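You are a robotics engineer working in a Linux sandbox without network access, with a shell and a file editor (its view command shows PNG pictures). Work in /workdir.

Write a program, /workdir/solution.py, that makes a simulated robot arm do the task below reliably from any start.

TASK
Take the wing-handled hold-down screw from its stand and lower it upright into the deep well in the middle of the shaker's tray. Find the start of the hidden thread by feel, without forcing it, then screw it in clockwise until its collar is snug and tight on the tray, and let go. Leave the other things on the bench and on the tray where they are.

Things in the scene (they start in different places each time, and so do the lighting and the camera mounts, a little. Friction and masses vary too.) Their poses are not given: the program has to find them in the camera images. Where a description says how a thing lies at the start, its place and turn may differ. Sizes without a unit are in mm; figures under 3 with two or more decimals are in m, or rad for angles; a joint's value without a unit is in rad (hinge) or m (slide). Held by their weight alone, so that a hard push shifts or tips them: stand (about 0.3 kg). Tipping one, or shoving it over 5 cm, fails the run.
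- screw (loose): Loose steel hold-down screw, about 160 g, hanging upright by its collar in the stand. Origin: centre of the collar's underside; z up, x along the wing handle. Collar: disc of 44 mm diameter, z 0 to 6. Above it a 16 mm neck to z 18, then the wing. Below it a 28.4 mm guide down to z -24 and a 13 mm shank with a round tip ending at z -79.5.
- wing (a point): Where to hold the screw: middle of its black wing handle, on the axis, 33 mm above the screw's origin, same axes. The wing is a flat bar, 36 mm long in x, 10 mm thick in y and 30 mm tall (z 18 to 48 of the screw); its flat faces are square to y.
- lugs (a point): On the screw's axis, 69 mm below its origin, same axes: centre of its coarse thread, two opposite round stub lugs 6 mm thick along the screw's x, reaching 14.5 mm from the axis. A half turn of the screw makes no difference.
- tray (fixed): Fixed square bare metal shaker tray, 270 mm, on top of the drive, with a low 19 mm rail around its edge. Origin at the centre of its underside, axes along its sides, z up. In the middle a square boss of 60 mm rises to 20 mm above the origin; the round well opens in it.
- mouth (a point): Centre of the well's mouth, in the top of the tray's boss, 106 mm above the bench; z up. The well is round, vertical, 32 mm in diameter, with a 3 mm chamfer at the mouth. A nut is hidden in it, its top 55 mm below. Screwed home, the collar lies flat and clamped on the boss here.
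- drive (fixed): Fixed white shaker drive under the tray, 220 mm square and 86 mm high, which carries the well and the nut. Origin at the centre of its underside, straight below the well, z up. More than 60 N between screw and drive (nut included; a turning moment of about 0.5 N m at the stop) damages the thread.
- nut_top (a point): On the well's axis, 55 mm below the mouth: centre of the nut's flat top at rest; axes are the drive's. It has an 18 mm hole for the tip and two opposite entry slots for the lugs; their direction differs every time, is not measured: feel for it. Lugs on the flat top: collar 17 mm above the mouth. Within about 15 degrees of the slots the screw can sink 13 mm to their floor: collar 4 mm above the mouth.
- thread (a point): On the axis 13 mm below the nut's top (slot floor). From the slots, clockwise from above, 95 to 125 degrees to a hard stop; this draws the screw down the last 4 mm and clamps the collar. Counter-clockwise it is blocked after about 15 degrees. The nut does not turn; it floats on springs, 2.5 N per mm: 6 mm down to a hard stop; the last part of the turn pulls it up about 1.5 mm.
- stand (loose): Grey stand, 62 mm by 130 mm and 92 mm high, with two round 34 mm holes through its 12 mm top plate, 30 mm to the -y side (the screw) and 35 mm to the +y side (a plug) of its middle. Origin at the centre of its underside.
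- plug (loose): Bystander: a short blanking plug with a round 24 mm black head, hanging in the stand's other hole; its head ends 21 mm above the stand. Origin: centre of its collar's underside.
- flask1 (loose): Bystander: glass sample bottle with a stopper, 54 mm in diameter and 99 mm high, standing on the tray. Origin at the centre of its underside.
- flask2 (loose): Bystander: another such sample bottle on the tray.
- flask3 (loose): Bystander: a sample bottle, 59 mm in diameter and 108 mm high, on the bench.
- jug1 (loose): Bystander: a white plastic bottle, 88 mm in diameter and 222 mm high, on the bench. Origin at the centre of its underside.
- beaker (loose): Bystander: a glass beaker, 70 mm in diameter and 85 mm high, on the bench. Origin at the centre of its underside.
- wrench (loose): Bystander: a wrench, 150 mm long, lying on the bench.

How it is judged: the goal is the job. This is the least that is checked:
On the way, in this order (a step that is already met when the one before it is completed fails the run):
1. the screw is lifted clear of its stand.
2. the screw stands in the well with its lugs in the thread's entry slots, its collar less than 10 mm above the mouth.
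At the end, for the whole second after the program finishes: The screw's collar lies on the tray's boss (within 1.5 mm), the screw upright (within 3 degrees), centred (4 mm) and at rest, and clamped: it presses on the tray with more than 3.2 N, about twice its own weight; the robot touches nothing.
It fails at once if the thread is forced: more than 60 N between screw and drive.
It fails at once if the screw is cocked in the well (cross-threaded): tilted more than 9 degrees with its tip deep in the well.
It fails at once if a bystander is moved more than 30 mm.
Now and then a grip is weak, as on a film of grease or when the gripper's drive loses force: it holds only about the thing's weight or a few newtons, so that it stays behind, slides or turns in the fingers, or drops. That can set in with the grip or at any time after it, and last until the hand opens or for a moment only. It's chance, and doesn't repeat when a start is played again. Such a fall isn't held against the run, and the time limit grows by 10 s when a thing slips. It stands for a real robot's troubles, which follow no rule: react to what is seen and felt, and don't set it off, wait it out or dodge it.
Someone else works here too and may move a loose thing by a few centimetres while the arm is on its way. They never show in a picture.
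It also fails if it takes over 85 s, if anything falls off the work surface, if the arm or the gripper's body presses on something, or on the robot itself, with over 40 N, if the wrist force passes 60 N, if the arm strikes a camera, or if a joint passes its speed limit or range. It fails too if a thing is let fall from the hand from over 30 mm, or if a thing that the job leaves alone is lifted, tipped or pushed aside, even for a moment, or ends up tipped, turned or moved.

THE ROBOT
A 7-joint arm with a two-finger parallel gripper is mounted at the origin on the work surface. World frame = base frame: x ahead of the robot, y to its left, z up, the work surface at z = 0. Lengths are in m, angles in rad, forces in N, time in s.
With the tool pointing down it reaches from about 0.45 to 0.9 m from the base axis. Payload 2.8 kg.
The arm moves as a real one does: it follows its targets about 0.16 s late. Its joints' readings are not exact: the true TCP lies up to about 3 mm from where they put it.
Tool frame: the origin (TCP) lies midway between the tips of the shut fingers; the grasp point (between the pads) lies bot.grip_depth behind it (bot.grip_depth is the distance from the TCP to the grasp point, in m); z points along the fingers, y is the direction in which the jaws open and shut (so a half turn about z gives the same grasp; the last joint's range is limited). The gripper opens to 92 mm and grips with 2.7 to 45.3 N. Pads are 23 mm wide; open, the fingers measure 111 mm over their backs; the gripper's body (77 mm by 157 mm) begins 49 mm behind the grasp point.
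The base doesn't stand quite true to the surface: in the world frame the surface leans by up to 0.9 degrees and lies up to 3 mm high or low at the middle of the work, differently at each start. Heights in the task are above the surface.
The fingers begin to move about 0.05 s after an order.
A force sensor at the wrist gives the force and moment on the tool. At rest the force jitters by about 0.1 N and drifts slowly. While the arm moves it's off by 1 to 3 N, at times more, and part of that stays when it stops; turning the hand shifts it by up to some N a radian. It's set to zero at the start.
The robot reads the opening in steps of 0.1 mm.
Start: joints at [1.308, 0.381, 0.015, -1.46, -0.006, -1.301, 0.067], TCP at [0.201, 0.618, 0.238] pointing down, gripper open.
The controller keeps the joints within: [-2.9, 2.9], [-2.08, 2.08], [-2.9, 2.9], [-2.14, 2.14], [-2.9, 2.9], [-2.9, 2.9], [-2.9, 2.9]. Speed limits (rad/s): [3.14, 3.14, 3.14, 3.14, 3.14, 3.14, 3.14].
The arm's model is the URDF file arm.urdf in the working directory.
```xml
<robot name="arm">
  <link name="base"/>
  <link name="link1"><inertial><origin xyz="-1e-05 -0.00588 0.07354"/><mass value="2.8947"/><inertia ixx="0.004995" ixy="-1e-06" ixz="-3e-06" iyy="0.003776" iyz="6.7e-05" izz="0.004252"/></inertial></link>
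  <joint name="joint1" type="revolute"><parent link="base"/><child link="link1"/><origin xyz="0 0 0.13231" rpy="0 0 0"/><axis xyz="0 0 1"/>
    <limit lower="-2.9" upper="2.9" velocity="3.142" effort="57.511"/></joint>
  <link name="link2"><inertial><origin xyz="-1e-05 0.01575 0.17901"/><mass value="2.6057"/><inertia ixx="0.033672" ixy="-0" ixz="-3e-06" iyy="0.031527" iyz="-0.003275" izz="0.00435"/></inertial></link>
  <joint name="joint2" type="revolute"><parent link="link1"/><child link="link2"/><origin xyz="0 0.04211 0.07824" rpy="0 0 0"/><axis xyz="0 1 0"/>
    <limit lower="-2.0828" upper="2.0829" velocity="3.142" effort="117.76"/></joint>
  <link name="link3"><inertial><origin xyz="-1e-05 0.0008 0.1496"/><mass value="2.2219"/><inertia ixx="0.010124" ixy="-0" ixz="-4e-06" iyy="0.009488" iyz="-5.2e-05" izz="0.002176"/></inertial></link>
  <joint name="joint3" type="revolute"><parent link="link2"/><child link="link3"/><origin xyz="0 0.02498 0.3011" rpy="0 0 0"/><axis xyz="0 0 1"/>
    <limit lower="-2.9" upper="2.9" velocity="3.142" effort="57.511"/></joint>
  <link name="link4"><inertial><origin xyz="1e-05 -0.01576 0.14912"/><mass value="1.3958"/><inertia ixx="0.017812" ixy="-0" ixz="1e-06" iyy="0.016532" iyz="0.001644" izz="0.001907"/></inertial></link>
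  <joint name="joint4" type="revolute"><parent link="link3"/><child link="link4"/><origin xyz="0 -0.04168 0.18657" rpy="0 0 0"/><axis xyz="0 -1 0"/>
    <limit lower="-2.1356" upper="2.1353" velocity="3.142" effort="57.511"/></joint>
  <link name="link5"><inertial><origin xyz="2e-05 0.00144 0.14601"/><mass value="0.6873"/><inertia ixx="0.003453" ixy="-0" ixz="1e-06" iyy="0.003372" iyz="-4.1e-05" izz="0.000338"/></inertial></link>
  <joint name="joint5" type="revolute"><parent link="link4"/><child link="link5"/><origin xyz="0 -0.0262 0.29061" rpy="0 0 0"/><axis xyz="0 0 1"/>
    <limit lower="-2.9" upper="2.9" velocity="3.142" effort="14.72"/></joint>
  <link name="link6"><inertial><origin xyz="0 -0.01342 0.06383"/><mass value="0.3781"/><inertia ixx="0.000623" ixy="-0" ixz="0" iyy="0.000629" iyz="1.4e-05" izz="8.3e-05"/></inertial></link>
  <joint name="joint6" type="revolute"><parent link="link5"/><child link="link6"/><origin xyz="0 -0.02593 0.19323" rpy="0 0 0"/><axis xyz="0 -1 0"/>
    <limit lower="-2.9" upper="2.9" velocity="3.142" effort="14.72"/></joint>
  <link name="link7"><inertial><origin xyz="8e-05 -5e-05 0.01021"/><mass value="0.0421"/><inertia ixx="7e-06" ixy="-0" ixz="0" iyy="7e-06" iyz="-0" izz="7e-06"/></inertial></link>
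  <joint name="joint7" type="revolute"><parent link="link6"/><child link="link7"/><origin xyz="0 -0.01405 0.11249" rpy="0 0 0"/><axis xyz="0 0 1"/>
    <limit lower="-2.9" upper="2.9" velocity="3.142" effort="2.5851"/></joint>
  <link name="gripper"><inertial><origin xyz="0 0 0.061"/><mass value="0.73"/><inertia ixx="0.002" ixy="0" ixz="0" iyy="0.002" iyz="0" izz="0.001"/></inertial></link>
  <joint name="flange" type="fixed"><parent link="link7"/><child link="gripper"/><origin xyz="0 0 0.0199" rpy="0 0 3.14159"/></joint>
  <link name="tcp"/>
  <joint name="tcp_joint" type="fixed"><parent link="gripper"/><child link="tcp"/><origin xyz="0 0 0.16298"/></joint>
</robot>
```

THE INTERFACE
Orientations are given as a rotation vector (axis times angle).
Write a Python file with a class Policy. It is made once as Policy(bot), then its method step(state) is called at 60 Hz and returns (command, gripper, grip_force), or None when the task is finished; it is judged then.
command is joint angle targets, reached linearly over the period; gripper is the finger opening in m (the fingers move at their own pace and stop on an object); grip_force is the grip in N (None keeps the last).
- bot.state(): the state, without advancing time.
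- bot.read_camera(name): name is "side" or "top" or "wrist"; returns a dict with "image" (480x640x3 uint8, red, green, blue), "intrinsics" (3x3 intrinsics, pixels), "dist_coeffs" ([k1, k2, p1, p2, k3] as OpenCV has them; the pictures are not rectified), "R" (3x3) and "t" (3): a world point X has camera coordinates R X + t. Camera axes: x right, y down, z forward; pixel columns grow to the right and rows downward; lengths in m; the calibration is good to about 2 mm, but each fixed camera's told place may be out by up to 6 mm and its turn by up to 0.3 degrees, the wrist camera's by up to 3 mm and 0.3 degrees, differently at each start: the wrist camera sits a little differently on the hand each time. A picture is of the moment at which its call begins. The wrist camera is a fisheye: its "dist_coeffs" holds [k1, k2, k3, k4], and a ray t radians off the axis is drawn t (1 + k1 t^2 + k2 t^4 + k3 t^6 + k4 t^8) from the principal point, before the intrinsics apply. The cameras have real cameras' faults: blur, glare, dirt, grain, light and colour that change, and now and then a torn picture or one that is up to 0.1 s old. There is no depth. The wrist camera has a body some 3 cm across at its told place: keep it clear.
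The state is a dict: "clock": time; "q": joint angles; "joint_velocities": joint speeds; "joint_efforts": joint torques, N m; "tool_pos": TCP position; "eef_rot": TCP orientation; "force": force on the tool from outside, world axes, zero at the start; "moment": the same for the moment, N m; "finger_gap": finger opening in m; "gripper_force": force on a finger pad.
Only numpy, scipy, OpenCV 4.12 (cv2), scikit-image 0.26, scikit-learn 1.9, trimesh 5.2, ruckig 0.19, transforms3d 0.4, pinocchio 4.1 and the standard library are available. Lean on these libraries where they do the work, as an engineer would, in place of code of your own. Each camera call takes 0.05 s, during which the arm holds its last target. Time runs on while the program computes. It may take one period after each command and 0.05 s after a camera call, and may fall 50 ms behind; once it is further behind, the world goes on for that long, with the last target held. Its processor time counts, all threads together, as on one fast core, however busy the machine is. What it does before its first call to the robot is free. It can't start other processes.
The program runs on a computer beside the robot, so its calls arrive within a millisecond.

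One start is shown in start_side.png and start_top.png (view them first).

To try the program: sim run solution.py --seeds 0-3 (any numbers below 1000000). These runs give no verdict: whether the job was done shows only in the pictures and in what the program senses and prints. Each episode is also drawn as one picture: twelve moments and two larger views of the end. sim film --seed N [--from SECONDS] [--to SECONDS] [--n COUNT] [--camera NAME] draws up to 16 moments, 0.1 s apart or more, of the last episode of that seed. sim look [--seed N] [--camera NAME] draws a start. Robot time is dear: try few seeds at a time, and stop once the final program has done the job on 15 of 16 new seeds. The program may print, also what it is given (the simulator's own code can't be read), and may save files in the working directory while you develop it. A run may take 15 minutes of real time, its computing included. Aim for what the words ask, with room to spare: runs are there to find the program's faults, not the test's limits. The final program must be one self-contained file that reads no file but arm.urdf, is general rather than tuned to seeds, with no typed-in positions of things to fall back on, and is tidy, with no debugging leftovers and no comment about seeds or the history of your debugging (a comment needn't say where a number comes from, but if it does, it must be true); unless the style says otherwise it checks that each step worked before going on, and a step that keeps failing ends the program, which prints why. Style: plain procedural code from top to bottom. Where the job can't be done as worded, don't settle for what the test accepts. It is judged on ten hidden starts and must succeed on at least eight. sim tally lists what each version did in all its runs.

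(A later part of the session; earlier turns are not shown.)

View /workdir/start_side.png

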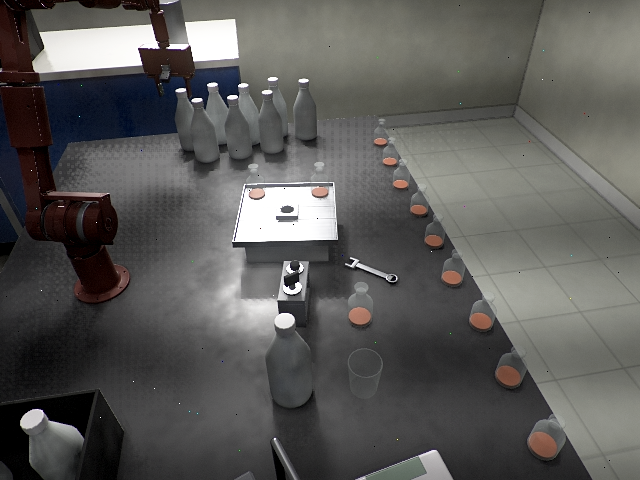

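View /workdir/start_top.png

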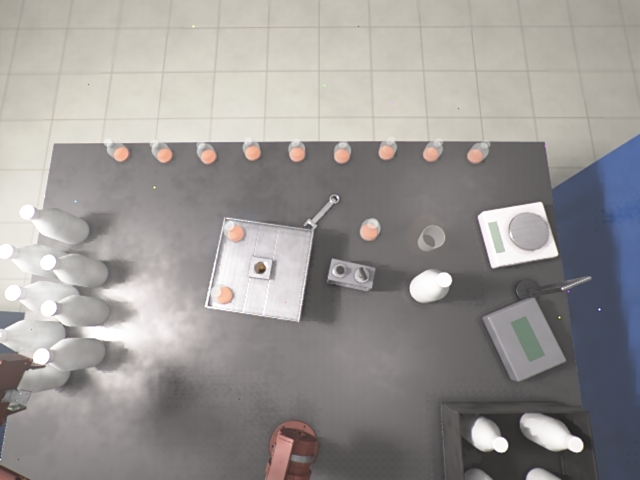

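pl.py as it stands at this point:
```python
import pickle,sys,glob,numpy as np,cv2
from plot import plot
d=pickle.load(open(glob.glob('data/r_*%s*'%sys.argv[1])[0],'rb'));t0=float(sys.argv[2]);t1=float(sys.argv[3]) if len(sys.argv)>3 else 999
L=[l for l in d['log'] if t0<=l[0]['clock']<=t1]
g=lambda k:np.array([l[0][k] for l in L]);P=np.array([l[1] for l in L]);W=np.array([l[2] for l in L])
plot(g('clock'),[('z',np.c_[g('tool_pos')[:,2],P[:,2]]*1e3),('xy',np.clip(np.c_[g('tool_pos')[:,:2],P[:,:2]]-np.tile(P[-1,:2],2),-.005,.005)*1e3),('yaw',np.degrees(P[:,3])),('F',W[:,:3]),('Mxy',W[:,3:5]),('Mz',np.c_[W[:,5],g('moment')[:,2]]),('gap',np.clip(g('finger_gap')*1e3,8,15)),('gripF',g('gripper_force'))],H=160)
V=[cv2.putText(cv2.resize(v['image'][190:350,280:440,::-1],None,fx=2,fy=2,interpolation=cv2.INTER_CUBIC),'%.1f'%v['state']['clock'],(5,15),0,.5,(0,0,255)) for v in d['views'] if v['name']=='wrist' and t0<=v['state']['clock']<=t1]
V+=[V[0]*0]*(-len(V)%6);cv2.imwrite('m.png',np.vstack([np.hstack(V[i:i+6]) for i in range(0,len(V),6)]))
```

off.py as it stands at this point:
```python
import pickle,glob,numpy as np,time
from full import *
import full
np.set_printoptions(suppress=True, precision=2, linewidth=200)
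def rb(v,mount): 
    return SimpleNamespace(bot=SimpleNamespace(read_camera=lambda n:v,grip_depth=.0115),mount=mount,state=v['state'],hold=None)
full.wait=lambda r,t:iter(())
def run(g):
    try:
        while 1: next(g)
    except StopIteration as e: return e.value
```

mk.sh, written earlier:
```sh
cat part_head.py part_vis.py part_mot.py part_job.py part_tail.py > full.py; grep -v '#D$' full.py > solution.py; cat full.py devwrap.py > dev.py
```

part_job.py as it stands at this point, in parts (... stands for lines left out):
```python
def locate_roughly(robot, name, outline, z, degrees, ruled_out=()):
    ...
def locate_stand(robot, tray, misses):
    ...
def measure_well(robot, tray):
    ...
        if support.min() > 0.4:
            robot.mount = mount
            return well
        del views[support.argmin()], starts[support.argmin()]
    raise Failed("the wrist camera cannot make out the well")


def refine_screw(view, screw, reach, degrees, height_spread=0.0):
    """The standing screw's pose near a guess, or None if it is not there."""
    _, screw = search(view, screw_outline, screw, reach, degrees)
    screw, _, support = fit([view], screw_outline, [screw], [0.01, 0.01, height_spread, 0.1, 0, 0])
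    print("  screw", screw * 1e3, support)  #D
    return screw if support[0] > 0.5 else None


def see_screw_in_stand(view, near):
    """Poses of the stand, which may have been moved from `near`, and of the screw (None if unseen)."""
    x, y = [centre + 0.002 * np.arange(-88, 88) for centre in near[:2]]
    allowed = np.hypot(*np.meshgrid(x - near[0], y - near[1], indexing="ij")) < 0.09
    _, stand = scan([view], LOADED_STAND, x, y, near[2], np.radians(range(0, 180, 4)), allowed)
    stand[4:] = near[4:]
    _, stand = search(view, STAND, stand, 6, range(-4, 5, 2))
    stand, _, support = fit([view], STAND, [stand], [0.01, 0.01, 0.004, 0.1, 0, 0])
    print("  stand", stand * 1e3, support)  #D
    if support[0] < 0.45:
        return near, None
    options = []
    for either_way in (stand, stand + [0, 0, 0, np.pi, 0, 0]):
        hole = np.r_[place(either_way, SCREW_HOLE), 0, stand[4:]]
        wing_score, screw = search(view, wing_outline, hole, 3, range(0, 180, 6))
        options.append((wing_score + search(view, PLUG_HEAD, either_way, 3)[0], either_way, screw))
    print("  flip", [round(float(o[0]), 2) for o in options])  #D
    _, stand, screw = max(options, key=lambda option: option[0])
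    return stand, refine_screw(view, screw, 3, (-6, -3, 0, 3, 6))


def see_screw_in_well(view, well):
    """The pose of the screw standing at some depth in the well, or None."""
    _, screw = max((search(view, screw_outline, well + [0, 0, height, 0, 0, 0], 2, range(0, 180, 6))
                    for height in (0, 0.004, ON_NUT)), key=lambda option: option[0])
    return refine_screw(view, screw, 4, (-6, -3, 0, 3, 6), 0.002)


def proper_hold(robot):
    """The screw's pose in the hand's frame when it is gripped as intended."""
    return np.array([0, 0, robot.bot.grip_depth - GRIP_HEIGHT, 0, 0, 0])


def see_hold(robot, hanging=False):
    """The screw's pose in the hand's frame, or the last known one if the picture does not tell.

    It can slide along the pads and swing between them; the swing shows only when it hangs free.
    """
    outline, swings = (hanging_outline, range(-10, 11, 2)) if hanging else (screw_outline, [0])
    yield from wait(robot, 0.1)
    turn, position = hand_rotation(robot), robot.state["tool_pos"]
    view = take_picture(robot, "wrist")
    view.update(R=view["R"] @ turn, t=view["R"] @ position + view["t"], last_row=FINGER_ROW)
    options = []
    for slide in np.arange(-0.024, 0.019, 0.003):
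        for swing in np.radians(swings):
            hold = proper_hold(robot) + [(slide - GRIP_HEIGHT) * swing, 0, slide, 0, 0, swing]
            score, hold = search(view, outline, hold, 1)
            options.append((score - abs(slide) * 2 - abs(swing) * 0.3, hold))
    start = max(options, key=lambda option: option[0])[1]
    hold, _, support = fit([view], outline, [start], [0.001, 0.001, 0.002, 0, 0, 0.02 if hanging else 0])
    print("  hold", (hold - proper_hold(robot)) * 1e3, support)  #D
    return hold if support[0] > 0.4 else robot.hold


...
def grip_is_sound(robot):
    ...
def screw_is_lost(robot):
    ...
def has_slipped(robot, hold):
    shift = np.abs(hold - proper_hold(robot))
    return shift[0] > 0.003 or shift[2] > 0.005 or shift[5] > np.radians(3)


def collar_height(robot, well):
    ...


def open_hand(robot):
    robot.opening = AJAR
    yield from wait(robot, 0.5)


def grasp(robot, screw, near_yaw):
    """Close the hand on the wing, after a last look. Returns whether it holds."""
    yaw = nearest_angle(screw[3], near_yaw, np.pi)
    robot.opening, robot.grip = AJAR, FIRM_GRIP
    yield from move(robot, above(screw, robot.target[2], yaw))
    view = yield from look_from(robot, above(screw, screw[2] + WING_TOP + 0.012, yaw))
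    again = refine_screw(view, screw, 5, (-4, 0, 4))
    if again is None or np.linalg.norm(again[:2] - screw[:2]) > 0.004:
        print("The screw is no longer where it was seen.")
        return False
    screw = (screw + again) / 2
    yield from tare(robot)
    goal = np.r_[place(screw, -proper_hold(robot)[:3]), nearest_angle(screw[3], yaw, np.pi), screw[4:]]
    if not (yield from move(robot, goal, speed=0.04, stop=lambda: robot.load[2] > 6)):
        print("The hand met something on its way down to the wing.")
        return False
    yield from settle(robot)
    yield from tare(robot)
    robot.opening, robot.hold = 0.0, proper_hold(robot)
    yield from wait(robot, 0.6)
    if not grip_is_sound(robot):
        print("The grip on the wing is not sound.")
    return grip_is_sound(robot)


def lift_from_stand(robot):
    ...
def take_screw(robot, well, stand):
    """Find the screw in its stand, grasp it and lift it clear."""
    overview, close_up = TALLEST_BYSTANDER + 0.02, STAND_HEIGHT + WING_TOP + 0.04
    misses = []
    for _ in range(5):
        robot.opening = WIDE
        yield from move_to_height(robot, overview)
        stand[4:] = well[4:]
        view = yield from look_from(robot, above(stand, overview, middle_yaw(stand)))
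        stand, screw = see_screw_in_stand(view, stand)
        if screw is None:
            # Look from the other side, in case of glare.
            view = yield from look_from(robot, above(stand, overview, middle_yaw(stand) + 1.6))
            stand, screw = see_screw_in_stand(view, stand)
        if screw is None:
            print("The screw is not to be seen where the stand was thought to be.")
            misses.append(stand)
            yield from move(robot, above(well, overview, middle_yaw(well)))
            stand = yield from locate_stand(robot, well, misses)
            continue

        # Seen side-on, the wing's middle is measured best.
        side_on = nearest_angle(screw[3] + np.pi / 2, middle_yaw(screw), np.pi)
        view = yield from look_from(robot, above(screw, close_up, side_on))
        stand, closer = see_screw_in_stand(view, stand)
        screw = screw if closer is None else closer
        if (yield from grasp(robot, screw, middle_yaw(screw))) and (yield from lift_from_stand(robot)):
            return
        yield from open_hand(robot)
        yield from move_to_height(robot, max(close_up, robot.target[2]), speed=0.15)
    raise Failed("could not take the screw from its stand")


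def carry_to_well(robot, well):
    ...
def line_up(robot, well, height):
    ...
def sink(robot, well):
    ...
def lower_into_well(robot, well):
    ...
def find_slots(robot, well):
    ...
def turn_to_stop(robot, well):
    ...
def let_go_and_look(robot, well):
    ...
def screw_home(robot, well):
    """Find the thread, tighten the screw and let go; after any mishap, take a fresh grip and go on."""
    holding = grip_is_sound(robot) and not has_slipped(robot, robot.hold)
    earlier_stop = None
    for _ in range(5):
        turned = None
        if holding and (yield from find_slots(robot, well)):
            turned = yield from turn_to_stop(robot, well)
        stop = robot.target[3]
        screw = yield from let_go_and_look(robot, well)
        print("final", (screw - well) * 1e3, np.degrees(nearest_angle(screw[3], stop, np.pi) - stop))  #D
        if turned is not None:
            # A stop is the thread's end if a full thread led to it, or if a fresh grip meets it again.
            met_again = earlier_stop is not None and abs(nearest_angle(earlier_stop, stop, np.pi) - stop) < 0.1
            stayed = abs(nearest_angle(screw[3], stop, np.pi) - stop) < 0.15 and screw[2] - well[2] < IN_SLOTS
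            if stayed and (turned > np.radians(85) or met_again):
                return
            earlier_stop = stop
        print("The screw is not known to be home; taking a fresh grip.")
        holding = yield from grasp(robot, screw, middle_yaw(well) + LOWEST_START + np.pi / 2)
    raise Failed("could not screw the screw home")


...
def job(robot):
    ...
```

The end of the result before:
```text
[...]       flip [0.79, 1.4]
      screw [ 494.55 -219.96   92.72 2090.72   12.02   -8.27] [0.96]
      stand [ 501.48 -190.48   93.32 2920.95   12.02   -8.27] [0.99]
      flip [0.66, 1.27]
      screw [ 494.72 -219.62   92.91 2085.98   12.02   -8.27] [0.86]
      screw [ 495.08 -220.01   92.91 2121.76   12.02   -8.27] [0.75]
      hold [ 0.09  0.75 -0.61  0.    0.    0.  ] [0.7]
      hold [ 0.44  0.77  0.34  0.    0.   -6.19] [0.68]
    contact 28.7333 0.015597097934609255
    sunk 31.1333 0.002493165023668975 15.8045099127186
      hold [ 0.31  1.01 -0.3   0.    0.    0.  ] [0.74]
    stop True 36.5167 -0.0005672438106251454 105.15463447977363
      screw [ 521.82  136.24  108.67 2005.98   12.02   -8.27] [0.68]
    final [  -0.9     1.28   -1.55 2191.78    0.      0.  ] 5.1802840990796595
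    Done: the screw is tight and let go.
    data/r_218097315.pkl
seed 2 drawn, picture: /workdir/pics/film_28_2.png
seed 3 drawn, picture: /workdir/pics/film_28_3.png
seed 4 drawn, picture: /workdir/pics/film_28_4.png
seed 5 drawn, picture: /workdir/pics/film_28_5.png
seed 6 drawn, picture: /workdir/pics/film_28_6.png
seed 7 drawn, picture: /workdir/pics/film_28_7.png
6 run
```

```bash
cd /workdir; cat > exp1.py <<'E'

_sh=screw_home
def screw_home(robot,well):
    yield from _sh(robot,well)
    screw=see_screw_in_well(take_picture(robot,'wrist'),well)
    screw[3]=robot.target[3];screw[2]=well[2]
    yield from grasp(robot,screw,robot.target[3])
    for v,lim in((.002,8),(-.002,-11),(.002,8)):
        while (lim-robot.load[2])*np.sign(v)>0: yield from feel(robot,v,0)
    yield from open_hand(robot)
    yield from move_to_height(robot,.2)
E
cat full.py exp1.py devwrap.py > e1.py; sim run e1.py --seeds 8 | tee o.txt | tail -12; id=$(grep -o 'r_[0-9]*' o.txt); python pl.py ${id#r_} 26
python - <<E
import pickle,numpy as np
L=pickle.load(open('data/$id.pkl','rb'))['log']
for l in L[::10]:
    if l[0]['clock']>41: print('%.2f z %.2f F %.1f'%(l[0]['clock'],l[0]['tool_pos'][2]*1e3,l[2][2]))
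E
```

View /workdir/m2.png

View /workdir/m.png

```text
    The screw is not known to be home; taking a fresh grip.
      screw [ 571.69  126.83  112.01 1962.43   -0.49   -0.71] [0.62]
      hold [0.02 0.08 0.09 0.   0.   0.  ] [0.65]
    stop True 46.4 0.00247844308571174 100.93453156940484
      screw [574.53 126.26 105.71 250.34  -0.49  -0.71] [0.75]
    final [-1.22 -0.42 -0.86 47.09  0.    0.  ] 5.997098750315313
      screw [574.5  126.26 105.62 253.67  -0.49  -0.71] [0.75]
      screw [574.65 126.59 106.56 239.39  -0.49  -0.71] [0.74]
    Done: the screw is tight and let go.
    data/r_218265692.pkl
seed 8 drawn, picture: /workdir/pics/film_29_8.png
1 run
41.13 z 135.29 F 1.2
41.30 z 134.12 F 2.8
41.47 z 132.84 F 5.4
41.68 z 132.61 F 8.1
41.85 z 132.62 F 8.0
42.02 z 132.60 F 7.4
42.18 z 132.65 F 6.5
42.35 z 132.70 F 6.4
42.52 z 132.75 F 6.1
42.68 z 132.70 F 5.8
42.85 z 132.75 F 4.7
43.02 z 132.67 F 5.0
43.18 z 132.62 F 5.8
43.35 z 132.68 F 5.3
43.52 z 132.65 F 4.8
43.68 z 132.65 F 5.2
43.85 z 132.68 F 5.4
44.02 z 132.63 F 5.2
44.18 z 132.61 F 5.7
44.35 z 132.61 F 5.6
44.52 z 132.63 F 5.2
44.68 z 132.64 F 5.7
44.85 z 132.61 F 5.6
45.02 z 132.62 F 5.4
45.18 z 132.64 F 4.6
45.35 z 132.62 F 4.2
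45.52 z 132.66 F 3.9
45.68 z 132.63 F 3.4
45.85 z 132.61 F 3.8
46.02 z 132.61 F 4.6
46.18 z 132.59 F 4.6
46.35 z 132.57 F 4.6
46.52 z 132.58 F 4.0
46.68 z 132.63 F 3.4
46.85 z 131.59 F -0.1
47.02 z 131.71 F -0.1
47.18 z 132.13 F 0.3
47.35 z 132.47 F -0.1
47.52 z 137.24 F -0.5
47.68 z 157.36 F -0.5
47.85 z 178.31 F 0.1
48.02 z 185.50 F 0.2
48.18 z 186.33 F -0.0
48.45 z 186.49 F -0.3
48.62 z 187.42 F -0.4
48.78 z 185.94 F 0.1
48.95 z 176.02 F 0.1
49.12 z 168.45 F -0.4
49.28 z 167.03 F -0.0
49.50 z 166.69 F 0.0
49.67 z 166.59 F -0.0
49.83 z 166.19 F 0.4
50.00 z 161.75 F 0.1
50.17 z 155.27 F 0.1
50.33 z 148.64 F 0.5
50.50 z 142.06 F 0.5
50.67 z 135.41 F -0.1
50.83 z 130.90 F -0.1
51.00 z 130.22 F -0.3
51.17 z 130.19 F -0.2
51.33 z 130.15 F 0.1
51.50 z 130.12 F 0.1
51.67 z 130.11 F 0.1
51.83 z 130.08 F -0.0
52.00 z 130.10 F 0.6
52.17 z 130.08 F 1.9
52.33 z 130.06 F 3.2
52.50 z 130.03 F 5.5
52.67 z 130.03 F 7.1
52.83 z 130.02 F 8.6
53.00 z 129.97 F 9.6
53.17 z 129.99 F 10.1
53.33 z 129.94 F 10.4
53.50 z 129.98 F 9.5
53.67 z 130.03 F 8.6
53.83 z 130.02 F 7.9
54.00 z 130.04 F 7.4
54.17 z 130.02 F 6.8
54.33 z 130.05 F 6.0
54.50 z 130.03 F 5.3
54.67 z 130.05 F 3.8
54.83 z 130.17 F -0.6
55.00 z 130.20 F -3.9
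55.17 z 130.22 F -5.0
55.33 z 130.40 F -7.0
55.50 z 130.76 F -7.8
55.67 z 131.22 F -8.9
55.83 z 131.61 F -9.4
56.00 z 132.05 F -10.3
56.17 z 132.42 F -11.0
56.33 z 132.97 F -12.9
56.50 z 132.93 F -12.5
56.67 z 132.94 F -12.1
56.83 z 132.91 F -12.2
57.00 z 132.96 F -12.2
57.17 z 133.01 F -13.6
57.33 z 133.05 F -14.7
57.50 z 133.02 F -14.9
57.67 z 132.97 F -13.5
57.83 z 132.83 F -12.3
58.00 z 132.75 F -12.4
58.17 z 132.76 F -11.9
58.33 z 132.70 F -12.1
58.50 z 131.56 F -9.4
58.67 z 130.66 F -7.4
58.83 z 130.19 F -5.1
59.00 z 130.20 F -3.6
59.17 z 130.16 F -0.7
59.33 z 130.12 F 1.1
59.50 z 130.12 F 3.8
59.67 z 130.05 F 8.0
59.83 z 129.33 F 1.4
60.00 z 128.00 F 0.5
60.17 z 127.50 F 0.4
60.33 z 127.30 F 0.5
60.50 z 131.75 F -0.6
60.67 z 154.65 F -0.6
60.83 z 182.54 F 0.6
```

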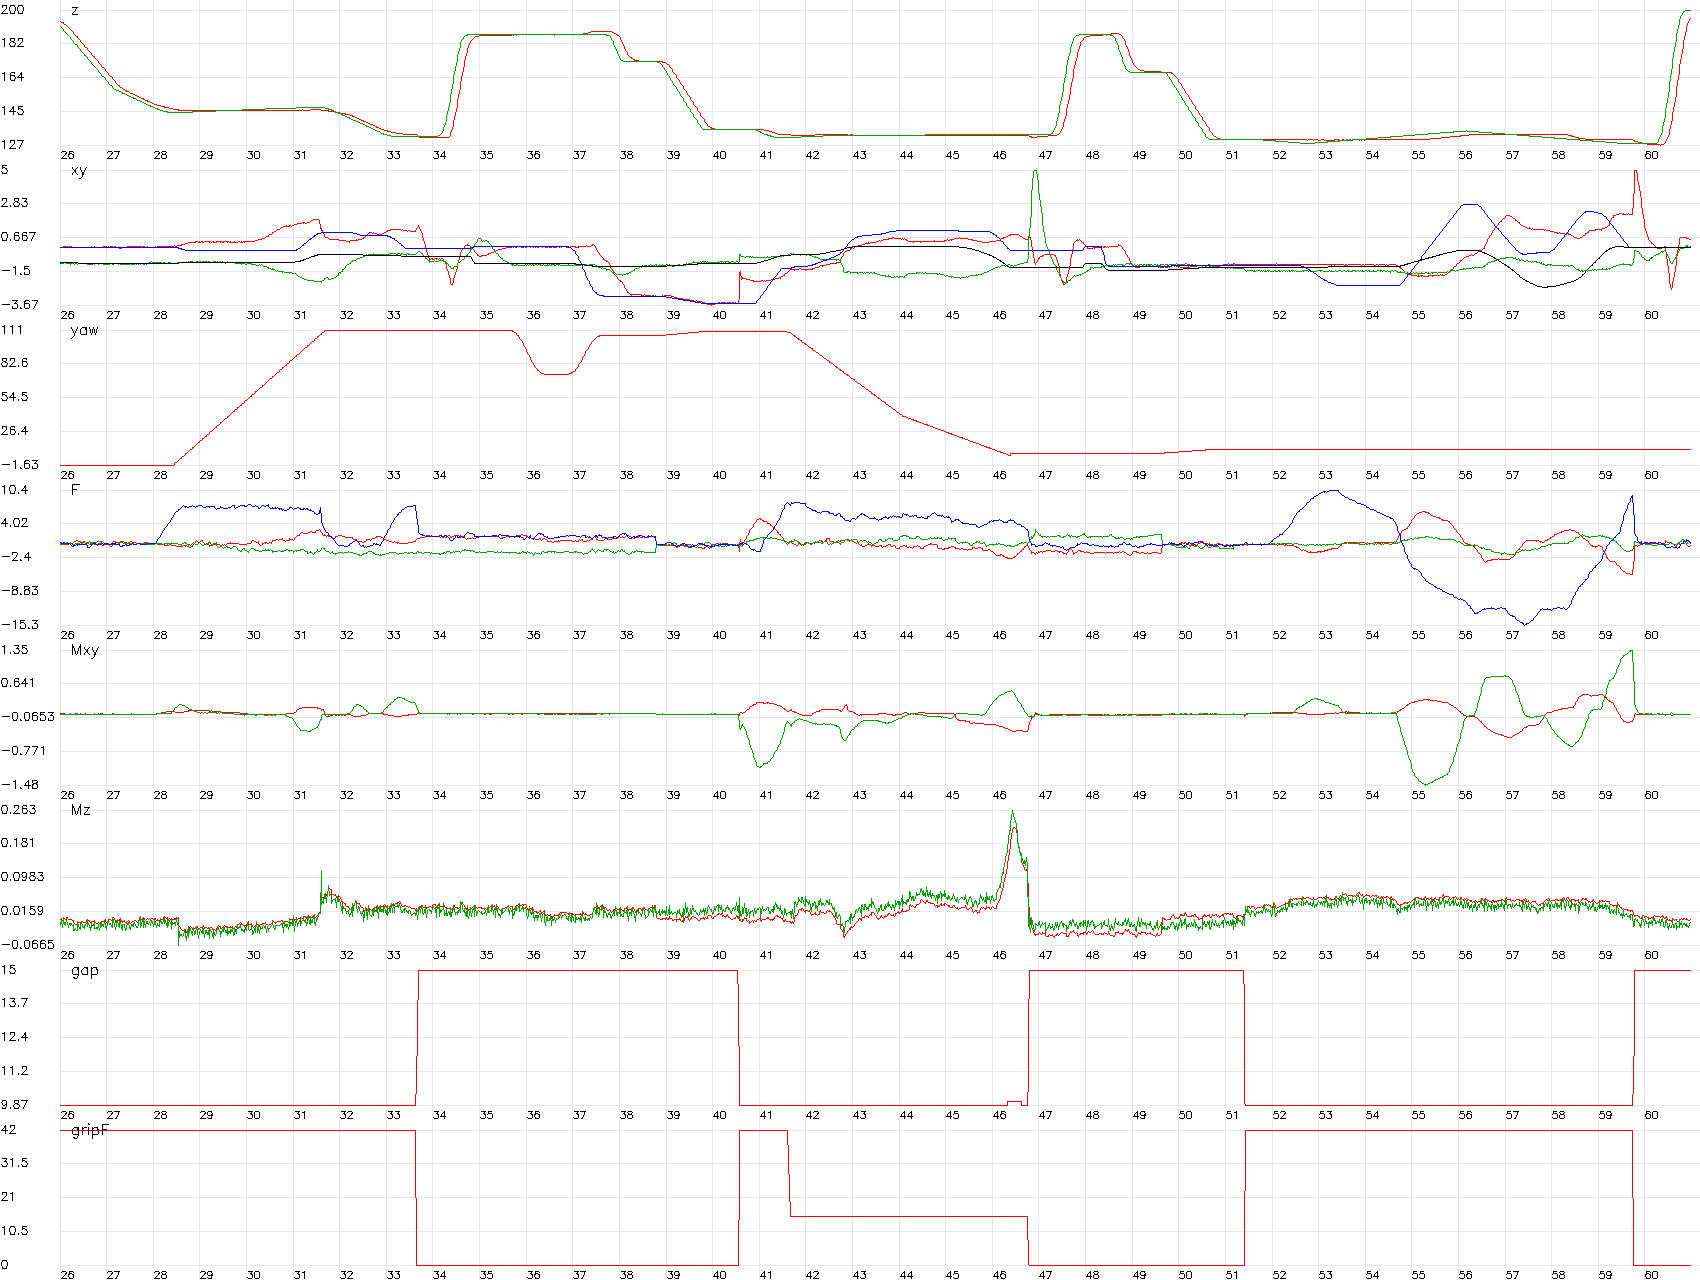

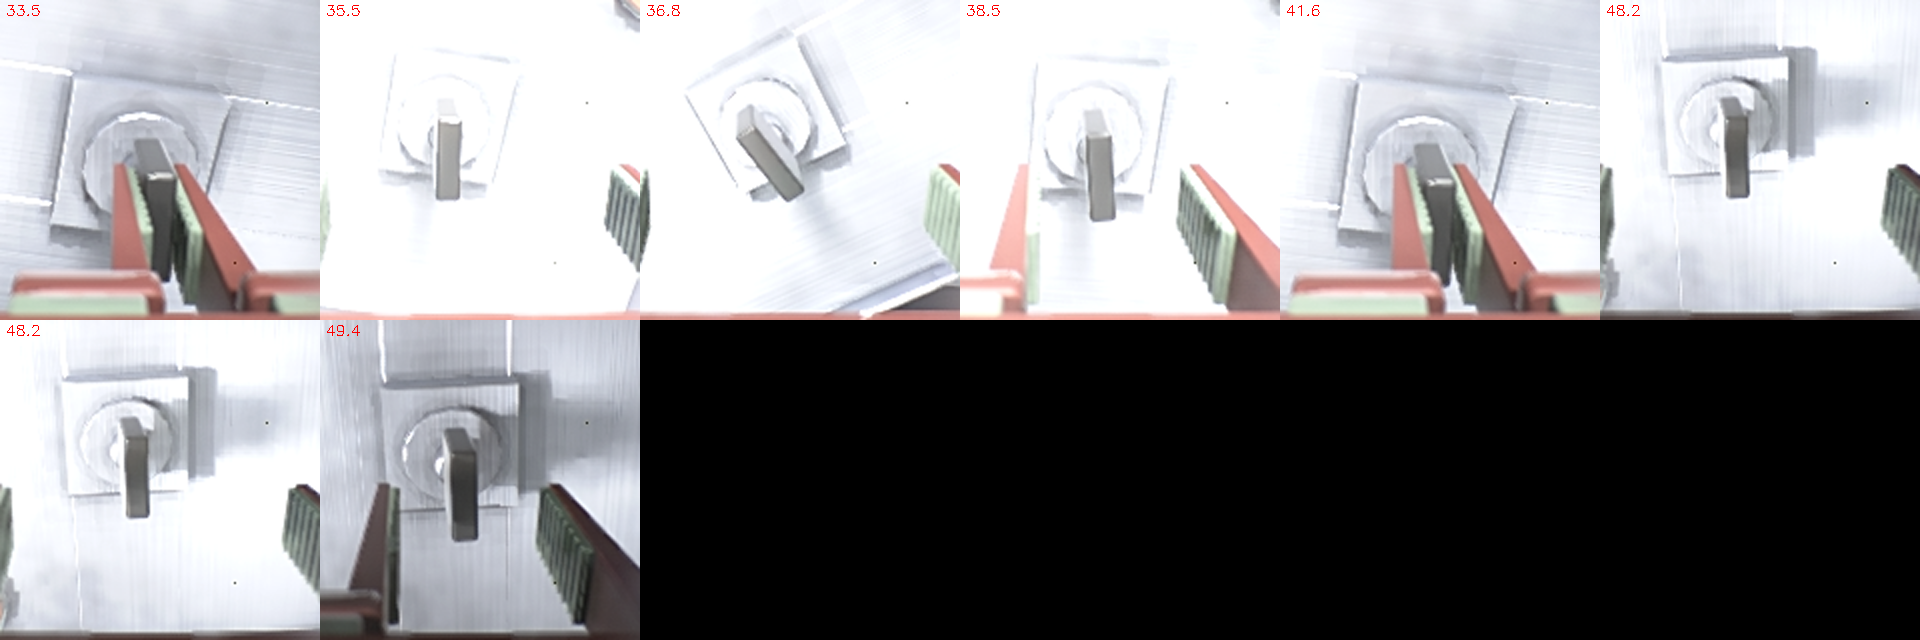

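```bash
cd /workdir; grep -B3 -A3 hold o.txt | head -30; python - <<'E'
s=open('part_job.py').read()
a=s.index("def refine_screw");b=s.index("def see_screw_in_stand")
s=s[:a]+'''def refine_screw(view, screw, spread):
    """The standing screw's pose near a close guess, or None if it is not there."""
    # The bright collar can vanish in glare; the black wing alone will do then.
    for outline, enough in ((screw_outline, 0.5), (wing_outline, 0.6)):
        pose, _, support = fit([view], outline, [screw], [*spread, 0.1, 0, 0])
        print("  screw", pose * 1e3, support)  #D
        if support[0] > enough:
            return pose
    return None


def see_screw_near(view, screw):
    return refine_screw(view, search(view, screw_outline, screw, 4, range(-6, 7, 3))[1], [0.01, 0.01, 0])


'''+s[b:]
s=s.replace("return stand, refine_screw(view, screw, 3, (-6, -3, 0, 3, 6))","return stand, see_screw_near(view, screw)")
a=s.index("def see_screw_in_well");b=s.index("def proper_hold")
s=s[:a]+'''def see_screw_in_well(view, well):
    """The pose of the screw standing at some depth in the well, or None."""
    options = [search(view, screw_outline, well + [0, 0, height, 0, 0, 0], 2, range(0, 180, 5))
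               for height in (0, 0.004, ON_NUT)]
    return refine_screw(view, max(options, key=lambda option: option[0])[1], [0.001, 0.001, 0.001])


'''+s[b:]
s=s.replace("[0.001, 0.001, 0.002, 0, 0, 0.02 if hanging else 0]","[0.0005, 0.001, 0.002, 0, 0, 0.02 if hanging else 0]")
s=s.replace("shift[0] > 0.003 or shift[2] > 0.005 or","shift[0] > 0.003 or shift[2] > 0.007 or")
a=s.index("def grasp(");b=s.index("    yield from tare(robot)\n    goal = np.r_[place(screw")
s=s[:a]+'''def hover_over_wing(robot, screw, near_yaw):
    """Line the jaws up with the wing and stop just above it."""
    yaw = nearest_angle(screw[3], near_yaw, np.pi)
    robot.opening, robot.grip = AJAR, FIRM_GRIP
    yield from move(robot, above(screw, robot.target[2], yaw))
    yield from move_to_height(robot, screw[2] + WING_TOP + 0.012)
    yield from settle(robot)


def grasp(robot, screw):
    """From just above the wing, go down and close the hand on it. Returns whether it holds."""
    yaw = nearest_angle(screw[3], robot.target[3], np.pi)
'''+s[b:]
s=s.replace("-proper_hold(robot)[:3]), nearest_angle(screw[3], yaw, np.pi), screw[4:]]","-proper_hold(robot)[:3]), yaw, screw[4:]]")
s=s.replace('''        if (yield from grasp(robot, screw, middle_yaw(screw))) and (yield from lift_from_stand(robot)):
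            return
''','''        yield from hover_over_wing(robot, screw, middle_yaw(screw))
        again = see_screw_near(take_picture(robot, "wrist"), screw)
        if again is None or np.linalg.norm(again[:2] - screw[:2]) > 0.003:
            print("The screw is no longer where it was seen.")
        elif (yield from grasp(robot, (screw + again) / 2)) and (yield from lift_from_stand(robot)):
            return
''')
s=s.replace('''        holding = yield from grasp(robot, screw, middle_yaw(well) + LOWEST_START + np.pi / 2)
''','''        screw[:2] = (screw[:2] + well[:2]) / 2
        yield from hover_over_wing(robot, screw, middle_yaw(well) + LOWEST_START + np.pi / 2)
        holding = yield from grasp(robot, screw)
''').replace("- stop) < 0.15 and","- stop) < 0.25 and")
open('part_job.py','w').write(s)
E
sh mk.sh
cat > v8.py <<'E'
from off import *
import io,contextlib
for f in sorted(glob.glob('data/r_218*')):
    V=[v for v in pickle.load(open(f,'rb'))['views'] if v['name']=='wrist'];print(f)
    with contextlib.redirect_stdout(io.StringIO()):
        vs=[take_picture(rb(v,np.zeros(6)),'wrist') for v in V[:3]];tr=np.r_[V[0]['state']['tool_pos'][:2],.106,0,0,0]
        x,y=[c+.003*np.arange(-80,80) for c in tr[:2]];tr[3]=scan(vs,TRAY,x,y,.106,np.radians(range(-45,45,3)),1)[1][3]
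        well=fit(vs,TRAY,[search(v,TRAY,tr,18,range(-3,4))[1] for v in vs],[0.02, 0.02, 0.005, 0.1, 0.008, 0.008],[0.002] * 3 + [0.003] * 3)[0]
    for v in V[6:]:
        if v['state']['finger_gap']<.012: run(see_hold(rb(v,v['mount']),v['state']['tool_pos'][2]>.2))
        else:
            s=see_screw_in_well(take_picture(rb(v,v['mount']),'wrist'),well);print('    rel',None if s is None else (s-well)[:3]*1e3)
E
python v8.py
```

```text
      flip [1.58, 0.79]
      screw [ 508.93 -239.48   95.77 2609.9    -0.49   -0.71] [0.86]
      screw [ 509.88 -239.72   95.77 2644.66   -0.49   -0.71] [0.78]
      hold [-0.45  0.72 -2.67  0.    0.    0.  ] [0.82]
      hold [-0.14  0.4  -1.47  0.    0.   -9.77] [0.56]
    contact 28.45 0.01653782455230167
    sunk 33.25 0.0034790258062440543 93.72677005051061
      hold [-1.07  0.68 -5.56  0.    0.    0.  ] [0.63]
      screw [ 573.96  123.8   105.48 1965.76   -0.49   -0.71] [0.48]
      screw [ 572.58  126.49  112.01 1851.56   -0.49   -0.71] [0.65]
    final [  -3.17   -0.19    5.45 1648.3     0.      0.  ] -4.587674642265496
    The screw is not known to be home; taking a fresh grip.
      screw [ 571.69  126.83  112.01 1962.43   -0.49   -0.71] [0.62]
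      hold [0.02 0.08 0.09 0.   0.   0.  ] [0.65]
    stop True 46.4 0.00247844308571174 100.93453156940484
      screw [574.53 126.26 105.71 250.34  -0.49  -0.71] [0.75]
    final [-1.22 -0.42 -0.86 47.09  0.    0.  ] 5.997098750315313
data/r_218000671.pkl
  hold [-1.47  1.79  1.45  0.    0.    0.  ] [0.69]
  hold [ 0.03  1.05  5.67  0.    0.   -3.34] [0.43]
  hold [0.67 0.97 6.55 0.   0.   0.  ] [0.63]
  screw [ 546.48  102.13  110.45 2100.1    -2.36    9.14] [0.71]
    rel [-0.87  1.93  3.66]
data/r_218001032.pkl
  hold [-1.13  1.43  0.95  0.    0.    0.  ] [0.69]
  hold [-1.05  1.59  1.16  0.    0.   -8.98] [0.79]
  hold [0.76 0.08 6.26 0.   0.   0.  ] [0.61]
  screw [ 455.81  196.01  108.35 2034.68    3.78  -11.14] [0.66]
    rel [-0.54  0.88  3.62]
data/r_218002315.pkl
  hold [0.92 1.57 9.54 0.   0.   0.  ] [0.4]
  hold [  2.61   0.4   11.86   0.     0.   -97.03] [0.4]
  hold [ 0.74  0.57 18.06  0.    0.    0.  ] [0.56]
  screw [ 577.04  107.39  110.54 2815.64   13.34   -2.53] [0.6]
    rel [-1.27  2.35  3.86]
data/r_218003080.pkl
  hold [-0.89  1.16 -6.27  0.    0.    0.  ] [0.64]
  hold [ -0.33   1.58  -4.59   0.     0.   -13.32] [0.55]
  hold [ 0.93  0.11 -0.33  0.    0.    0.  ] [0.58]
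  screw [493.43 227.68 108.11 295.95   9.04   0.47] [0.77]
    rel [-0.38  1.99 -0.09]
data/r_218090216.pkl
  hold [-1.04  2.44 -0.43  0.    0.    0.  ] [0.8]
  hold [-1.31  1.52 -2.07  0.    0.   -7.89] [0.51]
  hold [0.77 0.97 3.65 0.   0.   0.  ] [0.61]
  screw [ 628.47   20.36  109.76 1735.59    6.3     6.17] [0.75]
    rel [ 2.25  1.29 -0.54]
data/r_218097315.pkl
  hold [0.83 0.6  3.78 0.   0.   0.  ] [0.54]
  hold [-0.09  1.69  2.55  0.    0.   -3.1 ] [0.72]
  hold [ 0.88  0.04 -0.02  0.    0.    0.  ] [0.62]
  screw [ 522.13  137.46  109.86 2006.66   12.03   -8.21] [0.66]
    rel [-0.59  2.5  -0.38]
data/r_218265692.pkl
  hold [-1.13  1.52 -1.7   0.    0.    0.  ] [0.83]
  hold [-1.16  0.55 -2.72  0.    0.   -2.45] [0.53]
  hold [0.65 0.92 0.53 0.   0.   0.  ] [0.61]
  screw [ 574.3   123.24  106.66 1911.29   -0.54   -0.68] [0.46]
  screw [ 574.3   123.26  106.63 1910.28   -0.54   -0.68] [0.53]
    rel None
  screw [ 575.    125.1   106.25 2200.24   -0.54   -0.68] [0.57]
    rel [-0.75 -1.58 -0.32]
  screw [ 573.85  123.44  106.87 2049.31   -0.54   -0.68] [0.55]
    rel [-1.89 -3.25  0.3 ]
  hold [0.74 1.02 5.4  0.   0.   0.  ] [0.66]
  screw [573.43 126.87 106.23 251.52  -0.54  -0.68] [0.74]
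    rel [-2.31  0.18 -0.33]
  screw [573.44 126.85 106.21 251.53  -0.54  -0.68] [0.75]
    rel [-2.31  0.17 -0.35]
  screw [573.46 127.13 106.48 243.38  -0.54  -0.68] [0.77]
    rel [-2.29  0.45 -0.09]
```

```bash
cd /workdir; sed -i "s/v\['mount'\]/np.zeros(6)/g" v8.py; python v8.py
```

```text
data/r_218000671.pkl
  hold [-0.8   0.02 -3.04  0.    0.    0.  ] [0.74]
  hold [ 0.15  0.76 -0.2   0.    0.   -9.22] [0.69]
  hold [ 0.04  0.84 -0.36  0.    0.    0.  ] [0.76]
  screw [ 545.8   100.38  106.39 2102.13   -2.36    9.14] [0.63]
    rel [-1.56  0.18 -0.39]
data/r_218001032.pkl
  hold [0.59 0.46 0.77 0.   0.   0.  ] [0.69]
  hold [  0.23   0.52  -0.2    0.     0.   -10.86] [0.79]
  hold [0.14 0.67 0.04 0.   0.   0.  ] [0.75]
  screw [ 455.28  195.37  104.38 2077.5     3.78  -11.14] [0.75]
    rel [-1.06  0.24 -0.35]
data/r_218002315.pkl
  hold [0.45 0.59 0.19 0.   0.   0.  ] [0.68]
  hold [ 0.    0.67 -0.06  0.    0.   -2.7 ] [0.69]
  hold [-0.25  0.8  -3.15  0.    0.    0.  ] [0.74]
  screw [ 576.85  104.69  106.09 2820.14   13.34   -2.53] [0.66]
    rel [-1.47 -0.35 -0.58]
data/r_218003080.pkl
  hold [0.75 1.06 0.47 0.   0.   0.  ] [0.79]
  hold [ -0.07   0.46  -0.69   0.     0.   -17.75] [0.67]
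  hold [-1.01  0.73 -2.18  0.    0.    0.  ] [0.74]
  screw [493.36 225.7  108.28 298.61   9.04   0.47] [0.78]
    rel [-0.46  0.01  0.08]
data/r_218090216.pkl
  hold [0.6  0.68 0.82 0.   0.   0.  ] [0.78]
  hold [ 0.    0.45  0.43  0.    0.   -5.27] [0.62]
  hold [-0.09  0.56 -0.43  0.    0.    0.  ] [0.86]
  screw [ 626.54   18.89  109.78 1736.02    6.3     6.17] [0.78]
    rel [ 0.33 -0.18 -0.53]
data/r_218097315.pkl
  hold [ 0.07  0.77 -0.72  0.    0.    0.  ] [0.69]
  hold [ 0.22  0.7  -0.06  0.    0.   -7.37] [0.72]
  hold [ 0.18  0.97 -0.61  0.    0.    0.  ] [0.76]
  screw [ 521.99  135.99  109.76 2005.85   12.03   -8.21] [0.68]
    rel [-0.73  1.04 -0.48]
data/r_218265692.pkl
  hold [-0.62  0.67 -3.14  0.    0.    0.  ] [0.79]
  hold [-0.08  0.4  -1.37  0.    0.   -9.05] [0.56]
  hold [-0.94  0.74 -5.46  0.    0.    0.  ] [0.64]
  screw [ 574.09  124.47  106.55 1938.98   -0.54   -0.68] [0.48]
  screw [ 573.56  124.05  106.46 1966.78   -0.54   -0.68] [0.57]
    rel None
  screw [ 574.75  126.89  110.56 1642.28   -0.54   -0.68] [0.54]
    rel [-1.    0.21  4.  ]
  screw [ 574.44  124.47  106.6  1872.78   -0.54   -0.68] [0.65]
    rel [-1.3  -2.21  0.03]
  hold [0.   0.07 0.02 0.   0.   0.  ] [0.59]
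  screw [574.7  126.38 106.32 252.75  -0.54  -0.68] [0.75]
    rel [-1.05 -0.3  -0.24]
  screw [574.71 126.38 106.31 253.43  -0.54  -0.68] [0.77]
    rel [-1.03 -0.3  -0.26]
  screw [574.65 126.58 106.41 244.21  -0.54  -0.68] [0.76]
    rel [-1.09 -0.1  -0.16]
```

```bash
cd /workdir; cat > fa.py <<'E'

_n={}
def once(k):
    _n[k]=_n.get(k,0)+1;return _n[k]==1
_ls=locate_stand
def locate_stand(robot,tray,misses):
    s=yield from _ls(robot,tray,misses);s[:2]+=[.035,.03];return s
_lf=lift_from_stand
def lift_from_stand(robot):
    if once('lift'): robot.opening=.0103
    return (yield from _lf(robot))
_feel=feel
def feel(robot,a,b):
    if robot.state['tool_pos'][2]<.175 and once('drop'): robot.opening=.016;robot.t0=robot.state['clock']
    if 'drop' in _n and robot.state['clock']>robot.t0+.3 and once('shut'): robot.opening=0
    yield from _feel(robot,a,b)
E
cat > fb.py <<'E'

_n={}
def once(k):
    _n[k]=_n.get(k,0)+1;return _n[k]==1
_g=grasp
def grasp(robot,screw):
    if once('g'):
        y=nearest_angle(screw[3],robot.target[3],np.pi);a=np.radians(5)
        screw=screw.copy();screw[4:]+=a*np.array([-np.sin(y),np.cos(y)]);screw[:2]-=.045*a*np.array([np.cos(y),np.sin(y)]);screw[2]+=.010
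    return (yield from _g(robot,screw))
def lift_from_stand(robot):
    yield from move_to_height(robot,robot.target[2]+.08,speed=.1);return True
_feel=feel
def feel(robot,a,b):
    if b==-.25 and once('loose'): robot.opening=.014
    yield from _feel(robot,a,b)
E
cat full.py fa.py devwrap.py > e1.py; cat full.py fb.py devwrap.py > e2.py; sim run e1.py --seeds 11 > o1.txt & sim run e2.py --seeds 9 > o2.txt; wait; cat o1.txt o2.txt
```

```text
seed 11: ran (60.56 s, 0.06 s of it while the program computed)
  peaks (forces smoothed over 0.04 s; joint_speed as a share of its limit): {'wrist_N': 9.33, 'joint_speed': 0.75}
  printed:
    rough tray 0.39509487 [ 0.4   0.22  0.11 -0.31  0.    0.  ]
    rough stand 0.39191008 [ 0.49 -0.15  0.09  0.42  0.    0.  ]
    well [ 398.69  218.77  101.33 -326.16   -4.76   -4.56] [1.89 0.35 0.89 0.19 2.69 0.49] [0.82 0.69 0.76]
      stand [ 492.12 -155.     91.15  382.38   -4.76   -4.56] [0.95]
      flip [1.35, 1.02]
      screw [ 502.87 -182.75   91.33  145.23   -4.76   -4.56] [0.8]
      stand [ 492.07 -155.29   91.22  385.03   -4.76   -4.56] [1.]
      flip [1.47, 0.75]
      screw [ 503.1  -183.24   91.4    91.6    -4.76   -4.56] [0.82]
      screw [ 503.28 -182.49   91.4   143.     -4.76   -4.56] [0.83]
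      hold [ -0.39   0.94 -17.7    0.     0.     0.  ] [0.81]
    The screw slipped as it was lifted.
      stand [ 492.09 -154.89   91.02  385.49   -4.76   -4.56] [0.96]
      flip [1.39, 0.76]
      screw [ 502.65 -182.63   91.21  159.97   -4.76   -4.56] [0.84]
      stand [ 492.02 -155.43   91.38  383.85   -4.76   -4.56] [1.]
      flip [1.44, 0.75]
      screw [ 502.83 -182.87   91.57   77.31   -4.76   -4.56] [0.77]
      screw [ 503.05 -182.11   91.57  140.99   -4.76   -4.56] [0.83]
      hold [0.6  1.11 0.95 0.   0.   0.  ] [0.74]
      hold [-0.04  0.89 -5.41  0.    0.   -9.35] [0.75]
    contact 44.3833 0.03816667294660628
    The screw stopped short of the nut.
      hold [ -0.01   0.63 -25.15   0.     0.     0.  ] [0.59]
      screw [398.42 221.5  118.38 321.49  -4.76  -4.56] [0.69]
    final [ -0.27   2.73  17.04 647.65   0.     0.  ] 2.5220570164141045
    The screw is not known to be home; taking a fresh grip.
    sunk 50.2333 0.014478192768397485 -15.477942983585896
    sunk 52.4167 0.0012039159922320047 13.169946772955292
      hold [-0.85  0.95 -2.28  0.    0.    0.  ] [0.69]
    stop True 57.2833 0.001076659284082529 97.72259983646609
      screw [ 397.18  219.51  101.17 2390.23   -4.76   -4.56] [0.76]
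    final [  -1.51    0.74   -0.16 2716.4     0.      0.  ] 7.2707244401676165
    Done: the screw is tight and let go.
    data/r_218552931.pkl
seed 11 drawn, picture: /workdir/pics/film_30_11.png
1 run
seed 9: ran (66.31 s, 0.07 s of it while the program computed)
  peaks (forces smoothed over 0.04 s; joint_speed as a share of its limit): {'wrist_N': 8.9, 'joint_speed': 0.78}
  printed:
    rough tray 0.5345159 [0.64 0.05 0.11 0.21 0.   0.  ]
    rough stand 0.39321822 [ 0.45 -0.16  0.09  6.07  0.    0.  ]
    well [643.22  44.59 105.55 196.41  -4.68   9.83] [ 1.68 -1.89 -0.48  1.24  2.89  0.44] [0.8  0.78 0.71]
      stand [ 447.01 -168.09   96.14 2965.22   -4.68    9.83] [0.99]
      flip [0.75, 1.43]
      screw [ 441.59 -197.37   96.33  524.32   -4.68    9.83] [0.97]
      stand [ 446.67 -168.5    95.73 2964.71   -4.68    9.83] [0.81]
      flip [0.52, 1.13]
      screw [ 441.24 -197.57   95.92  475.02   -4.68    9.83] [0.77]
      screw [ 441.41 -197.43   95.92  524.05   -4.68    9.83] [0.88]
      hold [   4.82    0.13   -9.98    0.      0.   -100.  ] [0.66]
    contact 27.0667 0.015387702161492697
      screw [ 643.4    46.99  122.4  2948.37   -4.68    9.83] [0.58]
    final [   0.19    2.41   16.86 2751.97    0.      0.  ] -0.6612800577172805
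    The screw is not known to be home; taking a fresh grip.
    sunk 35.55 0.014463073583593208 161.33871994228267
    sunk 38.45 0.0013377618522525392 108.62660279024807
      hold [-0.02  0.26 -3.07  0.    0.    0.  ] [0.61]
    stop False 41.2833 0.0007450746067690917 67.36879545007596
      screw [643.98  45.08 105.44 823.3   -4.68   9.83] [0.79]
    final [  0.76   0.49  -0.11 626.89   0.     0.  ] -1.4981588139677344
    The screw is not known to be home; taking a fresh grip.
      hold [0.76 0.99 0.83 0.   0.   0.  ] [0.74]
    stop False 47.5333 -0.0020454891021350757 2.856469108268735
      screw [643.81  44.7  105.52 827.66  -4.68   9.83] [0.76]
    final [  0.59   0.11  -0.03 631.25   0.     0.  ] 3.149785459229728
    The screw is not known to be home; taking a fresh grip.
      hold [0.73 1.01 0.63 0.   0.   0.  ] [0.69]
    stop True 55.8167 -0.00011638725302405561 53.847605285343725
      screw [ 643.18   43.99  105.14 3151.92   -4.68    9.83] [0.78]
    final [  -0.04   -0.6    -0.4  2955.52    0.      0.  ] 7.062104998622867
    The screw is not known to be home; taking a fresh grip.
      hold [0.82 0.89 3.05 0.   0.   0.  ] [0.71]
    stop True 63.0 -0.0005048627670958539 6.554013543950869
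      screw [ 643.5    44.05  105.42 3144.4    -4.68    9.83] [0.75]
    final [   0.28   -0.54   -0.13 2947.99    0.      0.  ] 6.279406557723096
    Done: the screw is tight and let go.
    data/r_218584965.pkl
seed 9 drawn, picture: /workdir/pics/film_31_9.png
1 run
```

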